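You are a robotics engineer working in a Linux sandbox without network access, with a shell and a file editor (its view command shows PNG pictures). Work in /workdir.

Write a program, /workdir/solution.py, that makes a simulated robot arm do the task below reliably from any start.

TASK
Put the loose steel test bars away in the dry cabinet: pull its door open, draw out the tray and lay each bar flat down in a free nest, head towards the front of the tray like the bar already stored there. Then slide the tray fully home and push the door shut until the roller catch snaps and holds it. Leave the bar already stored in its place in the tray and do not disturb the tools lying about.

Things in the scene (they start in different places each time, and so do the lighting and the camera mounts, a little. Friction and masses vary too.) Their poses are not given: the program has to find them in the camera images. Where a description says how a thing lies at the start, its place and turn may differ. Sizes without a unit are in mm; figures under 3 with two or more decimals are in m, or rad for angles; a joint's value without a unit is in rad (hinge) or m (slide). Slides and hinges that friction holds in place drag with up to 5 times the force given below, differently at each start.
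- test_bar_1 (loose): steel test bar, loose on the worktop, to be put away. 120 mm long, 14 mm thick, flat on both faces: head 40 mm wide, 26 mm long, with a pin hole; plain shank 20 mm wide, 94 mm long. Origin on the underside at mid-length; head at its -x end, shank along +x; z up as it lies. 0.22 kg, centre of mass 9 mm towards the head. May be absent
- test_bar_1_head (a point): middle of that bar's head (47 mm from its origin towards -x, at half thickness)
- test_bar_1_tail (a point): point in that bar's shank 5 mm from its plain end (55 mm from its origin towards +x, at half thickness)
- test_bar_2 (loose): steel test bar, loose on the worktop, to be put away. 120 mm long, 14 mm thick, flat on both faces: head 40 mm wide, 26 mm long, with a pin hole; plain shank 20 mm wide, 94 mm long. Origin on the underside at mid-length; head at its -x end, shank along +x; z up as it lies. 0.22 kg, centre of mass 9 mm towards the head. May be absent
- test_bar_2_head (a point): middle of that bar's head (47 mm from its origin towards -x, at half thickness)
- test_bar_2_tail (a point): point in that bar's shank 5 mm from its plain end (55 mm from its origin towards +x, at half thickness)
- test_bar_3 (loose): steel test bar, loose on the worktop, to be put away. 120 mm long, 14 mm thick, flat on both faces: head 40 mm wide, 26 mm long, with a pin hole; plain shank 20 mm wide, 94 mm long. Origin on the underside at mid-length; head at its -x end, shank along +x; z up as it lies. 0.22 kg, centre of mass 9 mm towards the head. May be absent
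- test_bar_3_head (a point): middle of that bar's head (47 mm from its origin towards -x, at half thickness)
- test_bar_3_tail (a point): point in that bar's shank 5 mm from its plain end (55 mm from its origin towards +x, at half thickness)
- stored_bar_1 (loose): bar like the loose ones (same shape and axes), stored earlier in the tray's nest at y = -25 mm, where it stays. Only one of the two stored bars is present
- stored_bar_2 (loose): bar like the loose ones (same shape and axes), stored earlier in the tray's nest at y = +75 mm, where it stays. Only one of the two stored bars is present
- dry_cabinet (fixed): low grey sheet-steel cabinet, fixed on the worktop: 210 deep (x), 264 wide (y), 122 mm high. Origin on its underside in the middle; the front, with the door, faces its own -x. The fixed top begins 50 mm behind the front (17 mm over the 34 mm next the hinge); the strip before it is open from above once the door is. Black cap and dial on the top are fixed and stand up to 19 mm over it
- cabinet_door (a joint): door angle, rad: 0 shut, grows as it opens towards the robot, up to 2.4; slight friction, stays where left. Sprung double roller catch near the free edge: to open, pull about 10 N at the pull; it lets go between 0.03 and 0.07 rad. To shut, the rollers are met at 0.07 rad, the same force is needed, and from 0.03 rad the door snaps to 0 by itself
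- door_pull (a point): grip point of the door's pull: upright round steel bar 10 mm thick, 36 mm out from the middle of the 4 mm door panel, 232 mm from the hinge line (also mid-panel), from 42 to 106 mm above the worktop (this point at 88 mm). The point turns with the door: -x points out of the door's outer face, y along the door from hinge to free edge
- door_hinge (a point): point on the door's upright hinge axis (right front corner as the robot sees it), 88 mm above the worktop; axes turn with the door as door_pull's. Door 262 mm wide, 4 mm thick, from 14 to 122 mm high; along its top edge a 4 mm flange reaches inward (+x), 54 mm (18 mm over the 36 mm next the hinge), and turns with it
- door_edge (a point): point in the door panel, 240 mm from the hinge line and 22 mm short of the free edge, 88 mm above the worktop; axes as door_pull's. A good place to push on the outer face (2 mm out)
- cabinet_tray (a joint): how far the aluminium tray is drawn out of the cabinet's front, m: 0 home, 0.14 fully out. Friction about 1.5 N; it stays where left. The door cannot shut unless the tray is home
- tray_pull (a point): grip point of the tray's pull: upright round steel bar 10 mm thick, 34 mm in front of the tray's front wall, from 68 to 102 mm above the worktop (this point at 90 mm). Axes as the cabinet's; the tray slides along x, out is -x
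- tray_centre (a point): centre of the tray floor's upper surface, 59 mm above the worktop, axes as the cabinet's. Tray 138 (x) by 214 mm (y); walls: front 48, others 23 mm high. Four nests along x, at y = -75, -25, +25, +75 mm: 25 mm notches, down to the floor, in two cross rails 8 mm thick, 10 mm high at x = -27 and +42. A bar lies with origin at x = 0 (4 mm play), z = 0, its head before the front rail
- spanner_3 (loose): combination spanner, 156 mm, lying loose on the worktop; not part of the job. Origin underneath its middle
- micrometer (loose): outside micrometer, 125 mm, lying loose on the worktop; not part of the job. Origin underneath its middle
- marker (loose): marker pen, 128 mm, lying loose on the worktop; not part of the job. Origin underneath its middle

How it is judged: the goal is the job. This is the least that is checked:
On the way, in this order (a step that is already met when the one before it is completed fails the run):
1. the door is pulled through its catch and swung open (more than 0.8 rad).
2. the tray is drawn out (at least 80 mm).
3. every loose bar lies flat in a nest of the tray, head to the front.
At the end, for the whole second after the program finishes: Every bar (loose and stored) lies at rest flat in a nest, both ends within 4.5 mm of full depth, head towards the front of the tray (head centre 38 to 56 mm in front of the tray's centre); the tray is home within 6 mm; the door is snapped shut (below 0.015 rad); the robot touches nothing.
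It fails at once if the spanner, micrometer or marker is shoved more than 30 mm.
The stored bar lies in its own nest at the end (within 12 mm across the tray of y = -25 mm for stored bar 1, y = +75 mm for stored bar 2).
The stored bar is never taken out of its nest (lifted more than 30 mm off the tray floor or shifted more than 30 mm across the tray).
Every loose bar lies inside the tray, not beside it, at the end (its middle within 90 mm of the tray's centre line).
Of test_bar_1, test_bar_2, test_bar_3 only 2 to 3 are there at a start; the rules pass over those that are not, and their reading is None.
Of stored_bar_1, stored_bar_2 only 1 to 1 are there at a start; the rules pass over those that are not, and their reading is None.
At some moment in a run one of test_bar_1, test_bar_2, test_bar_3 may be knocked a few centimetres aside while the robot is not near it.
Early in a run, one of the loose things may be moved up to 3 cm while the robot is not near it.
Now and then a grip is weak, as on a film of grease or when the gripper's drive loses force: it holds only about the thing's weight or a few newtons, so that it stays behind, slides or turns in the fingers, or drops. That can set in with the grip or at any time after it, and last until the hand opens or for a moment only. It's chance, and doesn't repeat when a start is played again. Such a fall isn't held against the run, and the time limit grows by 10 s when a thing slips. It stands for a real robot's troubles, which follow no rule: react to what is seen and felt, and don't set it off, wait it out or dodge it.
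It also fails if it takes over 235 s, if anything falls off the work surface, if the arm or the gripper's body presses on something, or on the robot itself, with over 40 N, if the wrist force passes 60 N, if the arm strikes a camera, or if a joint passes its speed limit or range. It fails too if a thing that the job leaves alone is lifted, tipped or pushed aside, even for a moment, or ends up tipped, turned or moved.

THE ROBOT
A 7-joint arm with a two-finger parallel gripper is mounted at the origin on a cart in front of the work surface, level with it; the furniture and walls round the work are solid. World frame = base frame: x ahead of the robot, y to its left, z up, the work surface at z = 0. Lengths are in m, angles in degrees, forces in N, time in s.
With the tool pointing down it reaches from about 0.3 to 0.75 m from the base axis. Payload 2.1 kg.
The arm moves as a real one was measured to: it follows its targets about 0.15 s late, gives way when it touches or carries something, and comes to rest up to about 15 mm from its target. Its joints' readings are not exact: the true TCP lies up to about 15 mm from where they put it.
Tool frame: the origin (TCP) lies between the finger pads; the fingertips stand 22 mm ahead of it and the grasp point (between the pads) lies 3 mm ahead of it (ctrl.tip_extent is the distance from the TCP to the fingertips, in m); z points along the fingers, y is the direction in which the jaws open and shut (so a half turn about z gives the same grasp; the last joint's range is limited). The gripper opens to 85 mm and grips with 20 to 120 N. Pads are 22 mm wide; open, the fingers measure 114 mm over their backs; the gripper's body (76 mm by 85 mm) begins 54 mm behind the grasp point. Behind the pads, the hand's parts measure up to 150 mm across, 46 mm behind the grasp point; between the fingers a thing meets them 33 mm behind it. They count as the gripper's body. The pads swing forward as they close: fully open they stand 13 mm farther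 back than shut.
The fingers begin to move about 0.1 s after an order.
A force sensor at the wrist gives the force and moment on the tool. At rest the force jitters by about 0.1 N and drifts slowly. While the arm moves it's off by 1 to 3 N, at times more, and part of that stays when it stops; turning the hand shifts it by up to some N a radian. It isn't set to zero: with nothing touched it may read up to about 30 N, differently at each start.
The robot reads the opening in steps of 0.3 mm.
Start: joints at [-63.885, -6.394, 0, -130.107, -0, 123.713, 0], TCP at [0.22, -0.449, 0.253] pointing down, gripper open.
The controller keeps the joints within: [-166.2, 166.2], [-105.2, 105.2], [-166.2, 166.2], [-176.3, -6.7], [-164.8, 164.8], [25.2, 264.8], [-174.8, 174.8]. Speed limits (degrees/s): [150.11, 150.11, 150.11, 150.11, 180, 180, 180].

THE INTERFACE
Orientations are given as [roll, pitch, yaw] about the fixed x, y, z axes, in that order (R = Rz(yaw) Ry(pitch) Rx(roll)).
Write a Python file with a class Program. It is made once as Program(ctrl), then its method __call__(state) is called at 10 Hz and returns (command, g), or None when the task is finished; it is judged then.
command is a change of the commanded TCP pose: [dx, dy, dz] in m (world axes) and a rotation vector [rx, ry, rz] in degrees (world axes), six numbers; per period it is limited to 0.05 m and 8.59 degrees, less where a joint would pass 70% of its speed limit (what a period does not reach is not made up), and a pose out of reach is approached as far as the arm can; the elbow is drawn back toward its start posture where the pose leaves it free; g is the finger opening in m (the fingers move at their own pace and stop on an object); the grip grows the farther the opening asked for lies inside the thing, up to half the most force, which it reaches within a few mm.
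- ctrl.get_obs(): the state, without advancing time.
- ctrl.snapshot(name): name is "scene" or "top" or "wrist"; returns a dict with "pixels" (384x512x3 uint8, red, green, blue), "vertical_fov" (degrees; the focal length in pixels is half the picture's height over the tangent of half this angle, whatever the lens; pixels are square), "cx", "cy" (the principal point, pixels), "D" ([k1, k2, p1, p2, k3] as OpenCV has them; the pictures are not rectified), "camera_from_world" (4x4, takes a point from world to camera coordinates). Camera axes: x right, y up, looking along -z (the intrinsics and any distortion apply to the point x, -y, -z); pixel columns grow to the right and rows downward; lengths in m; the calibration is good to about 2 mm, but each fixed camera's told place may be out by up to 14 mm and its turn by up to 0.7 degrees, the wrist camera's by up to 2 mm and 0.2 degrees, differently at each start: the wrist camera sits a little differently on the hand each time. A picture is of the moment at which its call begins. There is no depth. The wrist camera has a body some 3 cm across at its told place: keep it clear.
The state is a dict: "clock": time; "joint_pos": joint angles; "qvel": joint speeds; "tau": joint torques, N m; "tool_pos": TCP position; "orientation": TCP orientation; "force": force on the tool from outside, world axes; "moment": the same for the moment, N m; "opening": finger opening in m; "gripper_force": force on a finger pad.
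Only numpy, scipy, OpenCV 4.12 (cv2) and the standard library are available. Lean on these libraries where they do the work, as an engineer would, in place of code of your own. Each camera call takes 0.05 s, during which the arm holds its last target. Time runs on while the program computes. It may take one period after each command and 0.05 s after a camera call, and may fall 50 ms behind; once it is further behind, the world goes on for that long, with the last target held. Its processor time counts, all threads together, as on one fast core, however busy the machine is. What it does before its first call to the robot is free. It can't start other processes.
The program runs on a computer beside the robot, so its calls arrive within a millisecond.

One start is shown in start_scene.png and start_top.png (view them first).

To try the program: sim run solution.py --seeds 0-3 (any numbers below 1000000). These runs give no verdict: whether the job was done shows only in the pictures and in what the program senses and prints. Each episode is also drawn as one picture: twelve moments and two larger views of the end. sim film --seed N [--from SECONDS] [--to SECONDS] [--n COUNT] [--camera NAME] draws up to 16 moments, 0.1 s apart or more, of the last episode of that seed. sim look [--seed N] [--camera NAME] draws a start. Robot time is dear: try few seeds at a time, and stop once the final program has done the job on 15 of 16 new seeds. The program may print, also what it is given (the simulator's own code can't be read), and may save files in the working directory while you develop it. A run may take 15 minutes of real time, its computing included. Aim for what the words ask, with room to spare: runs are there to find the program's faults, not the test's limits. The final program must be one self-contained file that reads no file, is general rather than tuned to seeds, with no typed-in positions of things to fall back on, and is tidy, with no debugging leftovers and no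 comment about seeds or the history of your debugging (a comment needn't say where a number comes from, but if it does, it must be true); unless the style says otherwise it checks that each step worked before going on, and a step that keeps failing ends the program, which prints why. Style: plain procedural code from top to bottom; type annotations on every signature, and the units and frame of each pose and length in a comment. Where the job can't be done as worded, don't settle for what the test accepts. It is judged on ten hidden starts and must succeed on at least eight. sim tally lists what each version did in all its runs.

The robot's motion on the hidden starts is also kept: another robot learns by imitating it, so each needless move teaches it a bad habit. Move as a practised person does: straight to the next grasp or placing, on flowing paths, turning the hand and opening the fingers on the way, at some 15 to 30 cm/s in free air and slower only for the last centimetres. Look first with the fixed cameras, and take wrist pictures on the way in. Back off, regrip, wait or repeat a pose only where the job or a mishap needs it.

View /workdir/start_scene.png

View /workdir/start_top.png

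```bash
cd /workdir; ls -la; sim --help; sim run --help; sim look --help; sim film --help; nproc; python3 -c "import sys,numpy,scipy,cv2;print(sys.version,numpy.__version__,scipy.__version__,cv2.__version__)"
```

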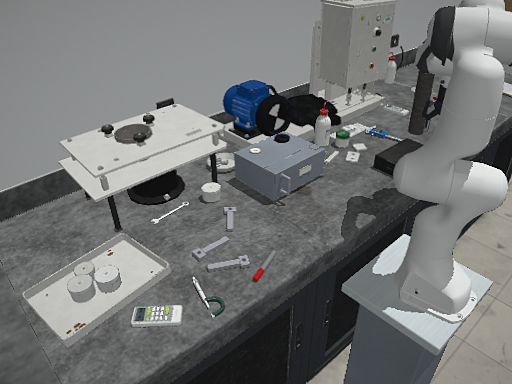

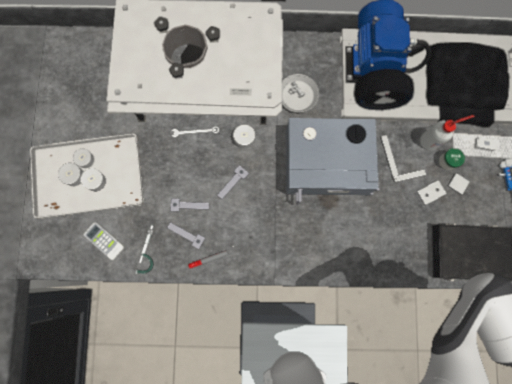

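```text
total 572
drwxr-xr-x  3 agent agent   4096 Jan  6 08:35 .
drwxr-xr-x 23 root  root    4096 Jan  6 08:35 ..
drwxr-xr-x  2 agent agent   4096 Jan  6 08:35 pics
-rw-r--r--  1 agent agent 290493 Jan  1  1970 start_scene.png
-rw-r--r--  1 agent agent 279378 Jan  1  1970 start_top.png
usage: sim [-h] {run,look,film,tally} ...

positional arguments:
  {run,look,film,tally}

options:
  -h, --help            show this help message and exit
usage: sim run [-h] [--seeds SEEDS] [--film] program

positional arguments:
  program

options:
  -h, --help     show this help message and exit
  --seeds SEEDS
  --film
usage: sim look [-h] [--seed SEED] [--camera CAMERA]

options:
  -h, --help       show this help message and exit
  --seed SEED
  --camera CAMERA
usage: sim film [-h] [--seed SEED] [--from START] [--to STOP] [--n N]
                [--camera CAMERA]

options:
  -h, --help       show this help message and exit
  --seed SEED
  --from START
  --to STOP
  --n N
  --camera CAMERA
4
3.13.15 (main, Aug  5 2026, 12:25:43) [GCC 15.3.0] 2.3.5 1.16.1 4.12.0
```

```bash
cd /workdir; for s in 0 1 2 3; do sim look --seed $s --camera top; done; sim look --seed 0 --camera wrist;  sim look --seed 0; ls -la pics; sim tally
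```

```text
picture: /workdir/pics/look_1.png
picture: /workdir/pics/look_2.png
picture: /workdir/pics/look_3.png
picture: /workdir/pics/look_4.png
picture: /workdir/pics/look_5.png
picture: /workdir/pics/look_6.png
total 1644
drwxr-xr-x 2 agent agent   4096 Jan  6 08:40 .
drwxr-xr-x 3 agent agent   4096 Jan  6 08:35 ..
-rw-r--r-- 1 agent agent 278406 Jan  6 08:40 look_1.png
-rw-r--r-- 1 agent agent 281937 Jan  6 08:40 look_2.png
-rw-r--r-- 1 agent agent 283130 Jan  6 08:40 look_3.png
-rw-r--r-- 1 agent agent 281571 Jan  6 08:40 look_4.png
-rw-r--r-- 1 agent agent 246105 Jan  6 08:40 look_5.png
-rw-r--r-- 1 agent agent 293883 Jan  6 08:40 look_6.png
no runs yet
```

```bash
cd /workdir; python3 -c "
import cv2,numpy as np
im=[cv2.imread(f'pics/look_{i}.png') for i in range(1,7)]
cv2.imwrite('m.png',np.vstack([np.hstack(im[:3]),np.hstack(im[3:])]))"
```

View /workdir/m.png

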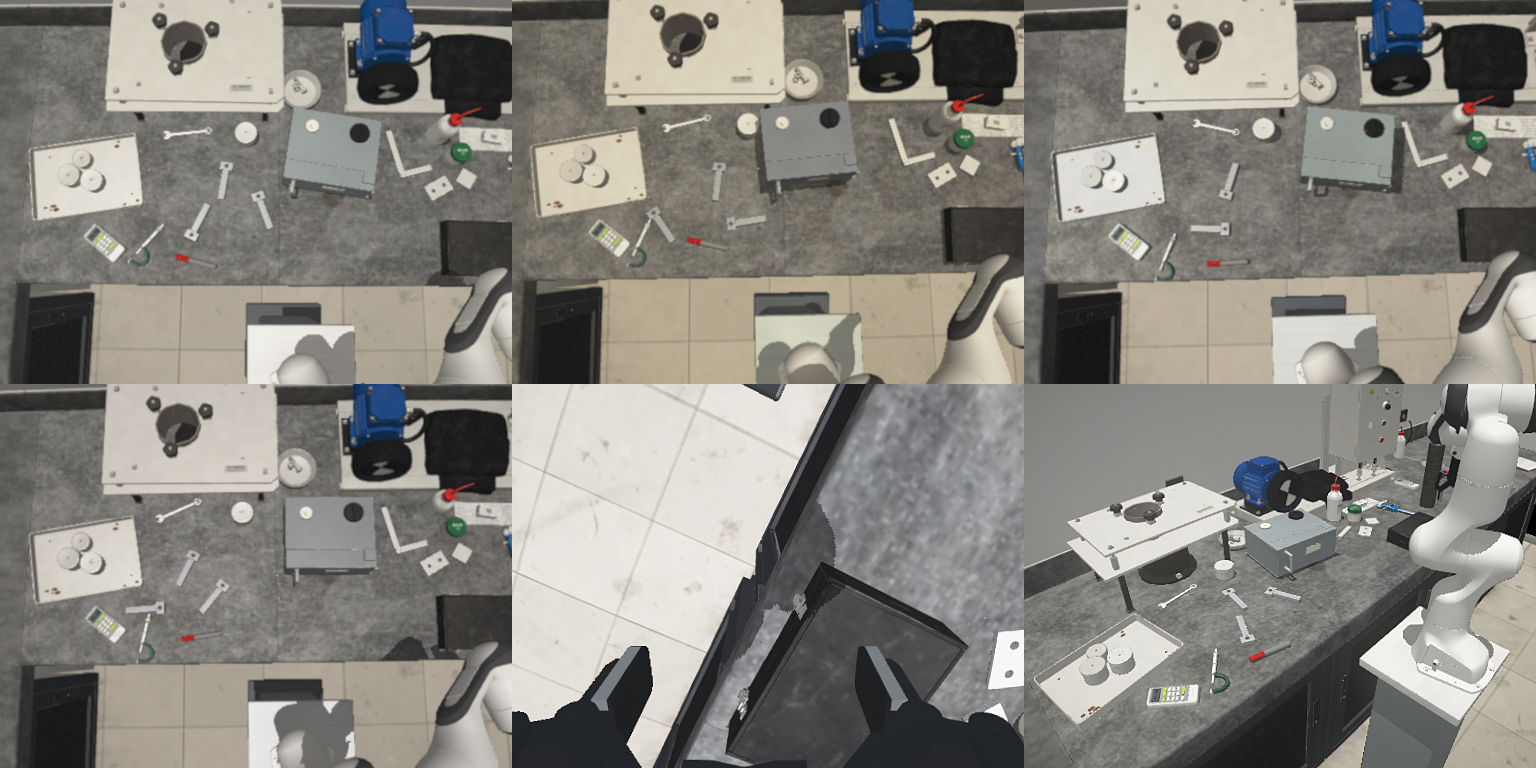

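```bash
cd /workdir; mkdir -p dev data; cat > dev/probe0.py <<'E'
import pickle,time,os
class Program:
    def __init__(s,ctrl):
        s.c=ctrl
    def __call__(s,st):
        d={n:s.c.snapshot(n) for n in("top","scene","wrist")}
        d['state']=st
        k=len([f for f in os.listdir('/workdir/data') if f.startswith('s')])
        pickle.dump(d,open(f'/workdir/data/s{time.time_ns()}.pkl','wb'))
        print(st, s.c.tip_extent,[a for a in dir(s.c) if a[0]!='_'])
        for n in ("top","scene","wrist"): print(n,{k:v for k,v in d[n].items() if k!='pixels'})
        return None
E
time sim run dev/probe0.py --seeds 0-1; ls data
```

```text
seed 0: ran (1.45 s)
  peaks (forces smoothed over 0.04 s; joint_speed as a share of its limit): {'wrist_N': 0.07, 'joint_speed': 0.0}
  printed:
    {'clock': 0.0, 'joint_pos': array([-6.38849399e+01, -6.08309197e+00,  2.80281962e-04, -1.30067666e+02,
            7.71417109e-07,  1.23721463e+02,  2.68604011e-04]), 'qvel': array([-0.05060647, -0.02336442, -0.04910759, -0.02140367,  0.00502858,
            0.11176748,  0.04946225]), 'tau': array([ -0.04878432, -28.09396102,  -0.09870637,  23.54760871,
             0.65970328,   2.56222174,  -0.04325464]), 'tool_pos': array([ 0.22003888, -0.44885113,  0.25092554]), 'orientation': array([179.9999697,   0.2631108, -63.8849304]), 'force': array([ 2.56910254,  4.83607064, -8.0939277 ]), 'moment': array([ 0.1430221 , -0.00792117,  0.0387652 ]), 'gripper_force': 0.0, 'opening': 0.085428} 0.022 ['PlanningError', 'get_obs', 'snapshot', 'tip_extent']
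    top {'vertical_fov': 46.72124763740841, 'cx': 254.1626343462459, 'cy': 192.43973795264654, 'D': array([-0.03812384,  0.        ,  0.        ,  0.        ,  0.        ]), 'camera_from_world': array([[-0.00310091, -0.99999374,  0.00170266,  0.14257721],
           [ 0.98313875, -0.00273732,  0.18284063, -0.54857549],
           [-0.18283483,  0.00224092,  0.98314109, -1.29826721],
           [ 0.        ,  0.        ,  0.        ,  1.        ]])}
    scene {'vertical_fov': 50.21777742658307, 'cx': 254.9123290567959, 'cy': 190.58128684870306, 'D': array([-0.11731414,  0.        ,  0.        ,  0.        ,  0.        ]), 'camera_from_world': array([[-0.69849842, -0.71521215, -0.0239069 ,  0.42738199],
           [ 0.39501651, -0.41321165,  0.82049868, -0.21410632],
           [-0.59670924,  0.56367341,  0.57114829, -1.11669596],
           [ 0.        ,  0.        ,  0.        ,  1.        ]])}
    wrist {'vertical_fov': 56.187090586374765, 'cx': 255.58504781678414, 'cy': 191.41905370410348, 'D': array([-0.0810581,  0.       ,  0.       ,  0.       ,  0.       ]), 'camera_from_world': array([[ 8.97745362e-01,  4.40514681e-01,  2.83921421e-04,
            -7.30448179e-03],
           [-4.18871003e-01,  8.53835893e-01, -3.09049107e-01,
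             5.14592805e-01],
           [-1.36383091e-01,  2.77328476e-01,  9.51046039e-01,
            -2.25012709e-01],
           [ 0.00000000e+00,  0.00000000e+00,  0.00000000e+00,
             1.00000000e+00]])}
seed 1: ran (1.45 s)
  peaks (forces smoothed over 0.04 s; joint_speed as a share of its limit): {'wrist_N': 0.07, 'joint_speed': 0.0}
  printed:
    {'clock': 0.0, 'joint_pos': array([-6.38847650e+01, -6.08293161e+00,  3.62538810e-05, -1.30067840e+02,
            5.02017087e-05,  1.23721926e+02, -7.72608804e-05]), 'qvel': array([-0.04273262, -0.00336766,  0.05362208,  0.02517764,  0.01178755,
            0.07089605,  0.06488856]), 'tau': array([ -0.04167103, -28.04103138,  -0.07326115,  23.61061555,
             0.70685235,   2.58255044,  -0.04408338]), 'tool_pos': array([ 0.22003879, -0.44885188,  0.25092347]), 'orientation': array([-179.99996186,    0.2629825 ,  -63.88467953]), 'force': array([ 0.69206155, -4.68290967, -2.08908598]), 'moment': array([ 0.01230105, -0.0062242 ,  0.00118245]), 'gripper_force': 0.0, 'opening': 0.085428} 0.022 ['PlanningError', 'get_obs', 'snapshot', 'tip_extent']
    top {'vertical_fov': 46.72124763740841, 'cx': 254.1626343462459, 'cy': 192.43973795264654, 'D': array([-0.03812384,  0.        ,  0.        ,  0.        ,  0.        ]), 'camera_from_world': array([[-0.01878773, -0.99982219, -0.00161583,  0.14398693],
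           [ 0.98703877, -0.01880509,  0.15937642, -0.50357475],
           [-0.15937847,  0.00139944,  0.98721656, -1.30175354],
           [ 0.        ,  0.        ,  0.        ,  1.        ]])}
    scene {'vertical_fov': 50.21777742658307, 'cx': 254.9123290567959, 'cy': 190.58128684870306, 'D': array([-0.11731414,  0.        ,  0.        ,  0.        ,  0.        ]), 'camera_from_world': array([[-0.66666189, -0.74531548, -0.00817121,  0.47741631],
           [ 0.41780905, -0.38275101,  0.82397649, -0.23246212],
           [-0.61724997,  0.54589972,  0.56656506, -1.10005616],
           [ 0.        ,  0.        ,  0.        ,  1.        ]])}
    wrist {'vertical_fov': 56.187090586374765, 'cx': 255.58504781678414, 'cy': 191.41905370410348, 'D': array([-0.0810581,  0.       ,  0.       ,  0.       ,  0.       ]), 'camera_from_world': array([[ 8.97745362e-01,  4.40514681e-01,  2.83921421e-04,
            -7.30674668e-03],
           [-4.18871003e-01,  8.53835893e-01, -3.09049107e-01,
             5.14592732e-01],
           [-1.36383091e-01,  2.77328476e-01,  9.51046039e-01,
            -2.25011480e-01],
           [ 0.00000000e+00,  0.00000000e+00,  0.00000000e+00,
             1.00000000e+00]])}
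2 run
s1799224854925966428.pkl
s1799224855141537229.pkl

real	0m3.856s
user	0m0.030s
sys	0m0.009s
```

```bash
cd /workdir; sed -i '/print/d' dev/probe0.py; sim run dev/probe0.py --seeds 2-15 | tail -1; i=0; for f in $(ls data/s1*.pkl); do mv $f data/start$i.pkl; i=$((i+1)); done; ls data
cat > dev/u.py <<'E'
import numpy as np,cv2,pickle
def proj(s,P):
    T=np.array(s['camera_from_world']);f=192/np.tan(np.radians(s['vertical_fov'])/2)
    c=P@T[:3,:3].T+T[:3,3]; x=c[...,0]/-c[...,2]; y=c[...,1]/c[...,2]
    k=1+s['D'][0]*(x*x+y*y)
    return np.stack([s['cx']+f*x*k,s['cy']+f*y*k],-1)
def ortho(s,x0,x1,y0,y1,z,res,pose=(0,0,0)):
    X,Y=np.meshgrid(np.arange(x1,x0,-res),np.arange(y1,y0,-res),indexing='ij')
    c,n=np.cos(pose[2]),np.sin(pose[2])
    uv=proj(s,np.stack([pose[0]+c*X-n*Y,pose[1]+n*X+c*Y,0*X+z],-1)).astype('f4')
    return cv2.remap(s['pixels'][...,::-1].copy(),uv[...,0],uv[...,1],cv2.INTER_CUBIC)
def grid(ims,n):
    ims=list(ims)
    while len(ims)%n: ims.append(ims[0]*0)
    return np.vstack([np.hstack(ims[i:i+n]) for i in range(0,len(ims),n)])
def load(f): return pickle.load(open(f,'rb'))
E
cd dev; python3 -c "
from u import *
ims=[]
for i in range(16):
    s=load(f'../data/start{i}.pkl')['top']; im=ortho(s,0.2,0.9,-0.55,0.65,0.0,0.002)
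    for x in np.arange(.3,.9,.1):
        for y in np.arange(-.5,.65,.1): cv2.circle(im,(int((.65-y)/.002),int((.9-x)/.002)),1,(0,0,255) if abs(y)>.01 else (0,255,0),-1)
    ims.append(im)
cv2.imwrite('../m.png',grid(ims[:9],3));cv2.imwrite('../m2.png',grid(ims[9:],3))
"
```

View /workdir/m.png

View /workdir/m2.png

```text
14 run
start0.pkl
start1.pkl
start10.pkl
start11.pkl
start12.pkl
start13.pkl
start14.pkl
start15.pkl
start2.pkl
start3.pkl
start4.pkl
start5.pkl
start6.pkl
start7.pkl
start8.pkl
start9.pkl
```

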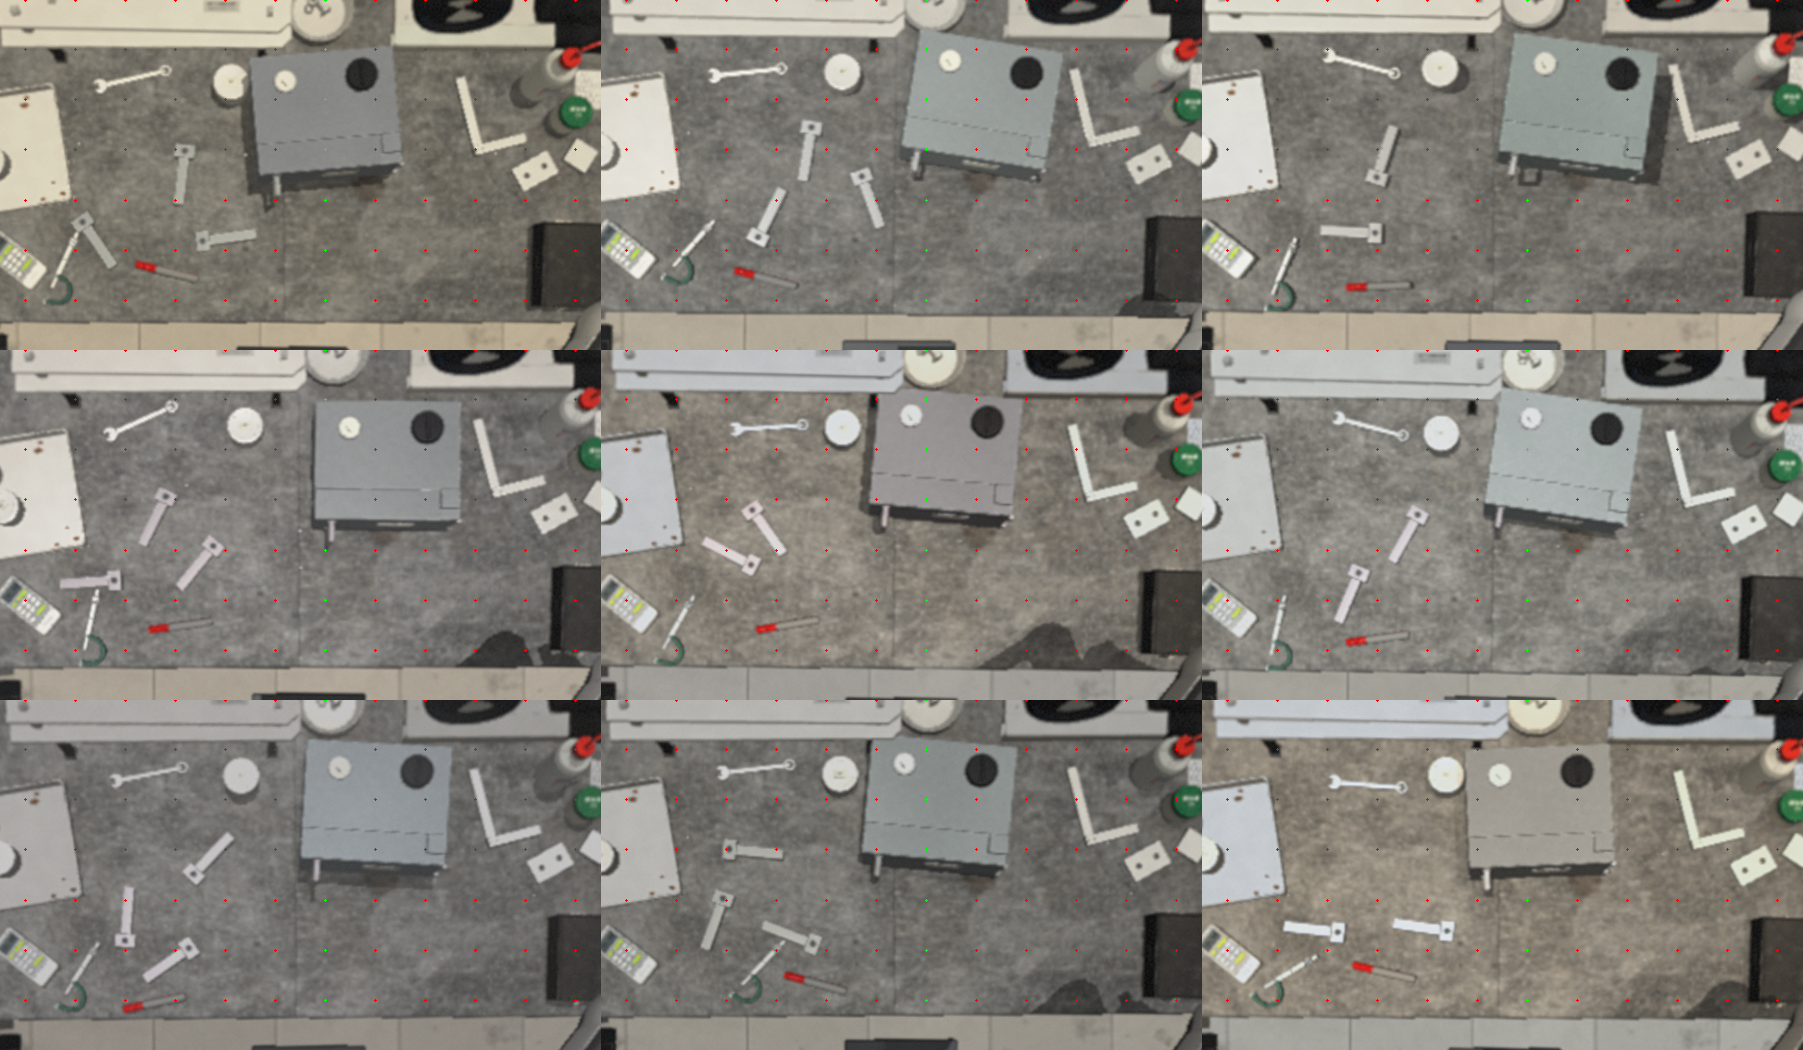

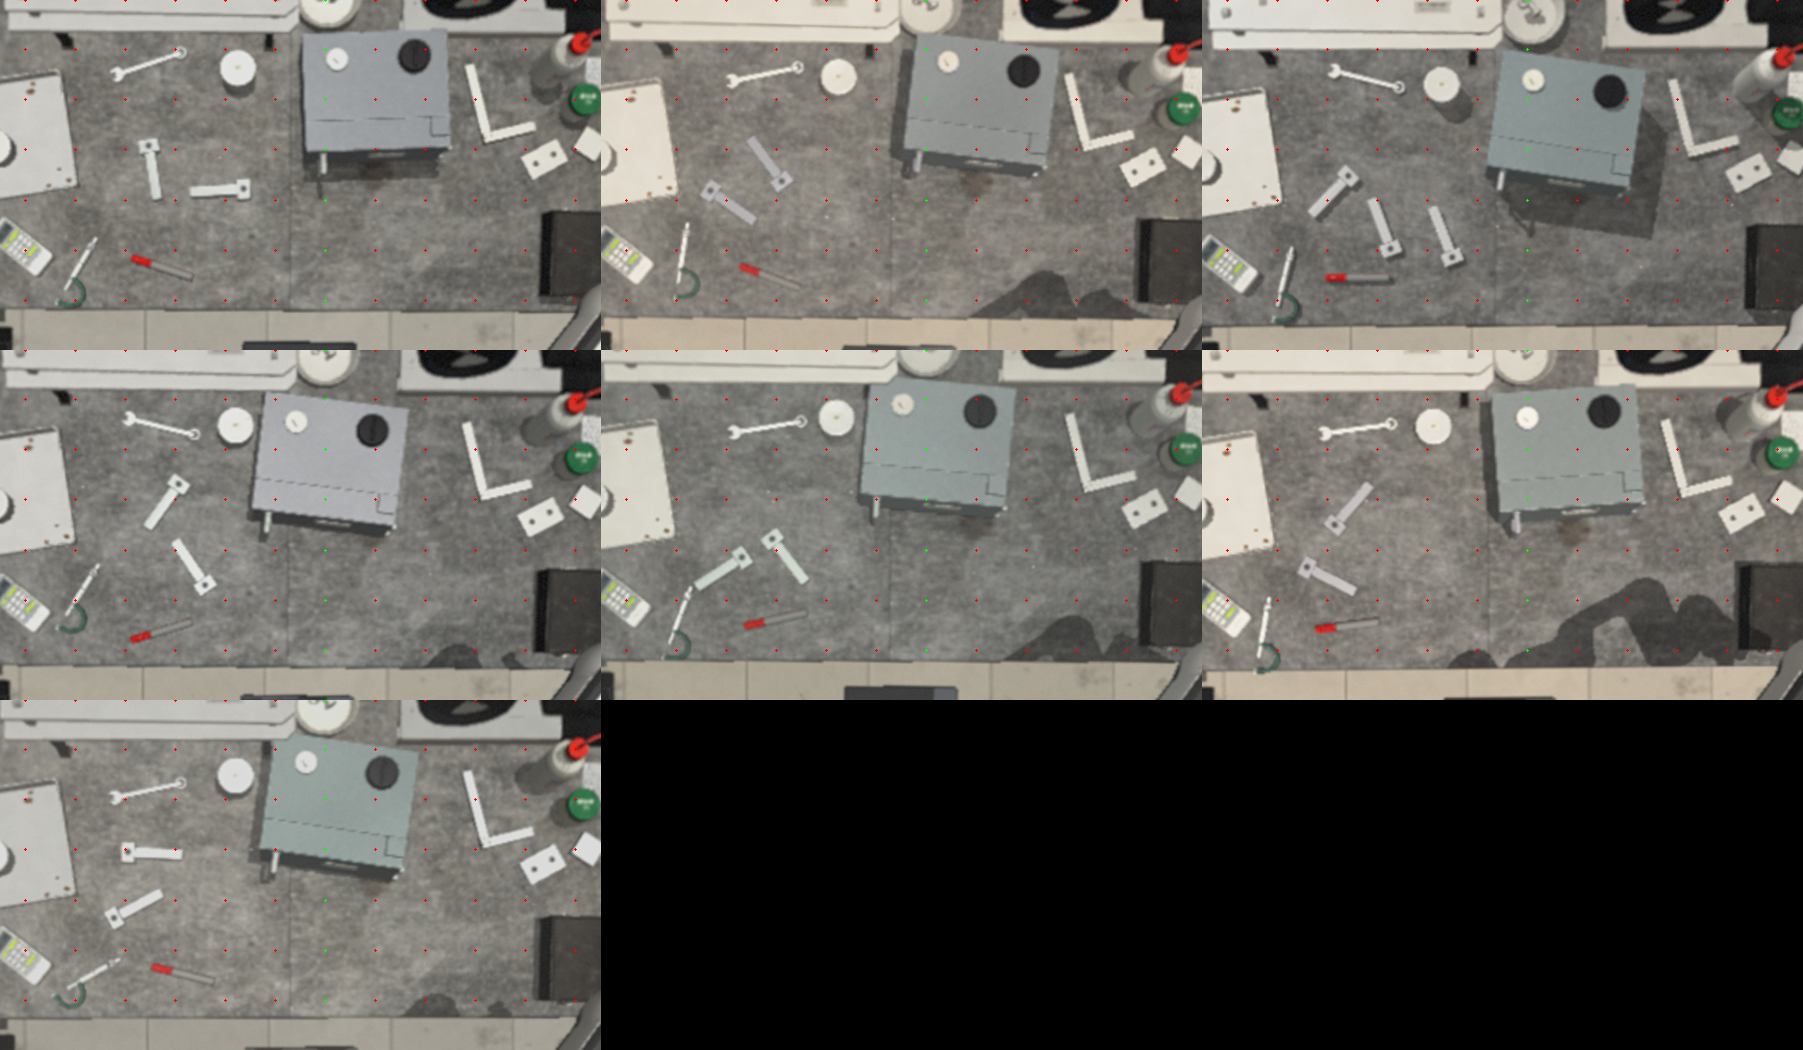

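```bash
cd /workdir/dev; python3 -c "
from u import *
s=load('../data/start1.pkl')
a=ortho(s['top'],0.45,0.85,-0.3,0.1,0.122,0.0005)
b=cv2.resize(s['scene']['pixels'][110:230,200:440,::-1],None,fx=5,fy=5,interpolation=cv2.INTER_CUBIC)
im=np.zeros((800,2000,3),'u1'); im[:800,:800]=a[:800,:800]; im[:600,800:]=b
cv2.imwrite('../m.png',im)
from scipy.spatial.transform import Rotation as R
T=np.eye(4);T[:3,:3]=R.from_euler('xyz',s['state']['orientation'],degrees=True).as_matrix();T[:3,3]=s['state']['tool_pos']
print(np.linalg.inv(s['wrist']['camera_from_world']@T).round(4)); print(np.linalg.inv(s['top']['camera_from_world'])[:3,3],np.linalg.inv(s['scene']['camera_from_world'])[:3,3])
"
```

View /workdir/m.png

```text
[[-4.000e-04 -9.496e-01 -3.134e-01 -8.060e-02]
 [-1.000e+00  3.000e-04  4.000e-04 -7.400e-03]
 [-3.000e-04  3.134e-01 -9.496e-01 -1.217e-01]
 [ 0.000e+00  0.000e+00  0.000e+00  1.000e+00]]
[0.30239948 0.143984   1.37643897] [-0.28324162  0.84664939  0.82369032]
```

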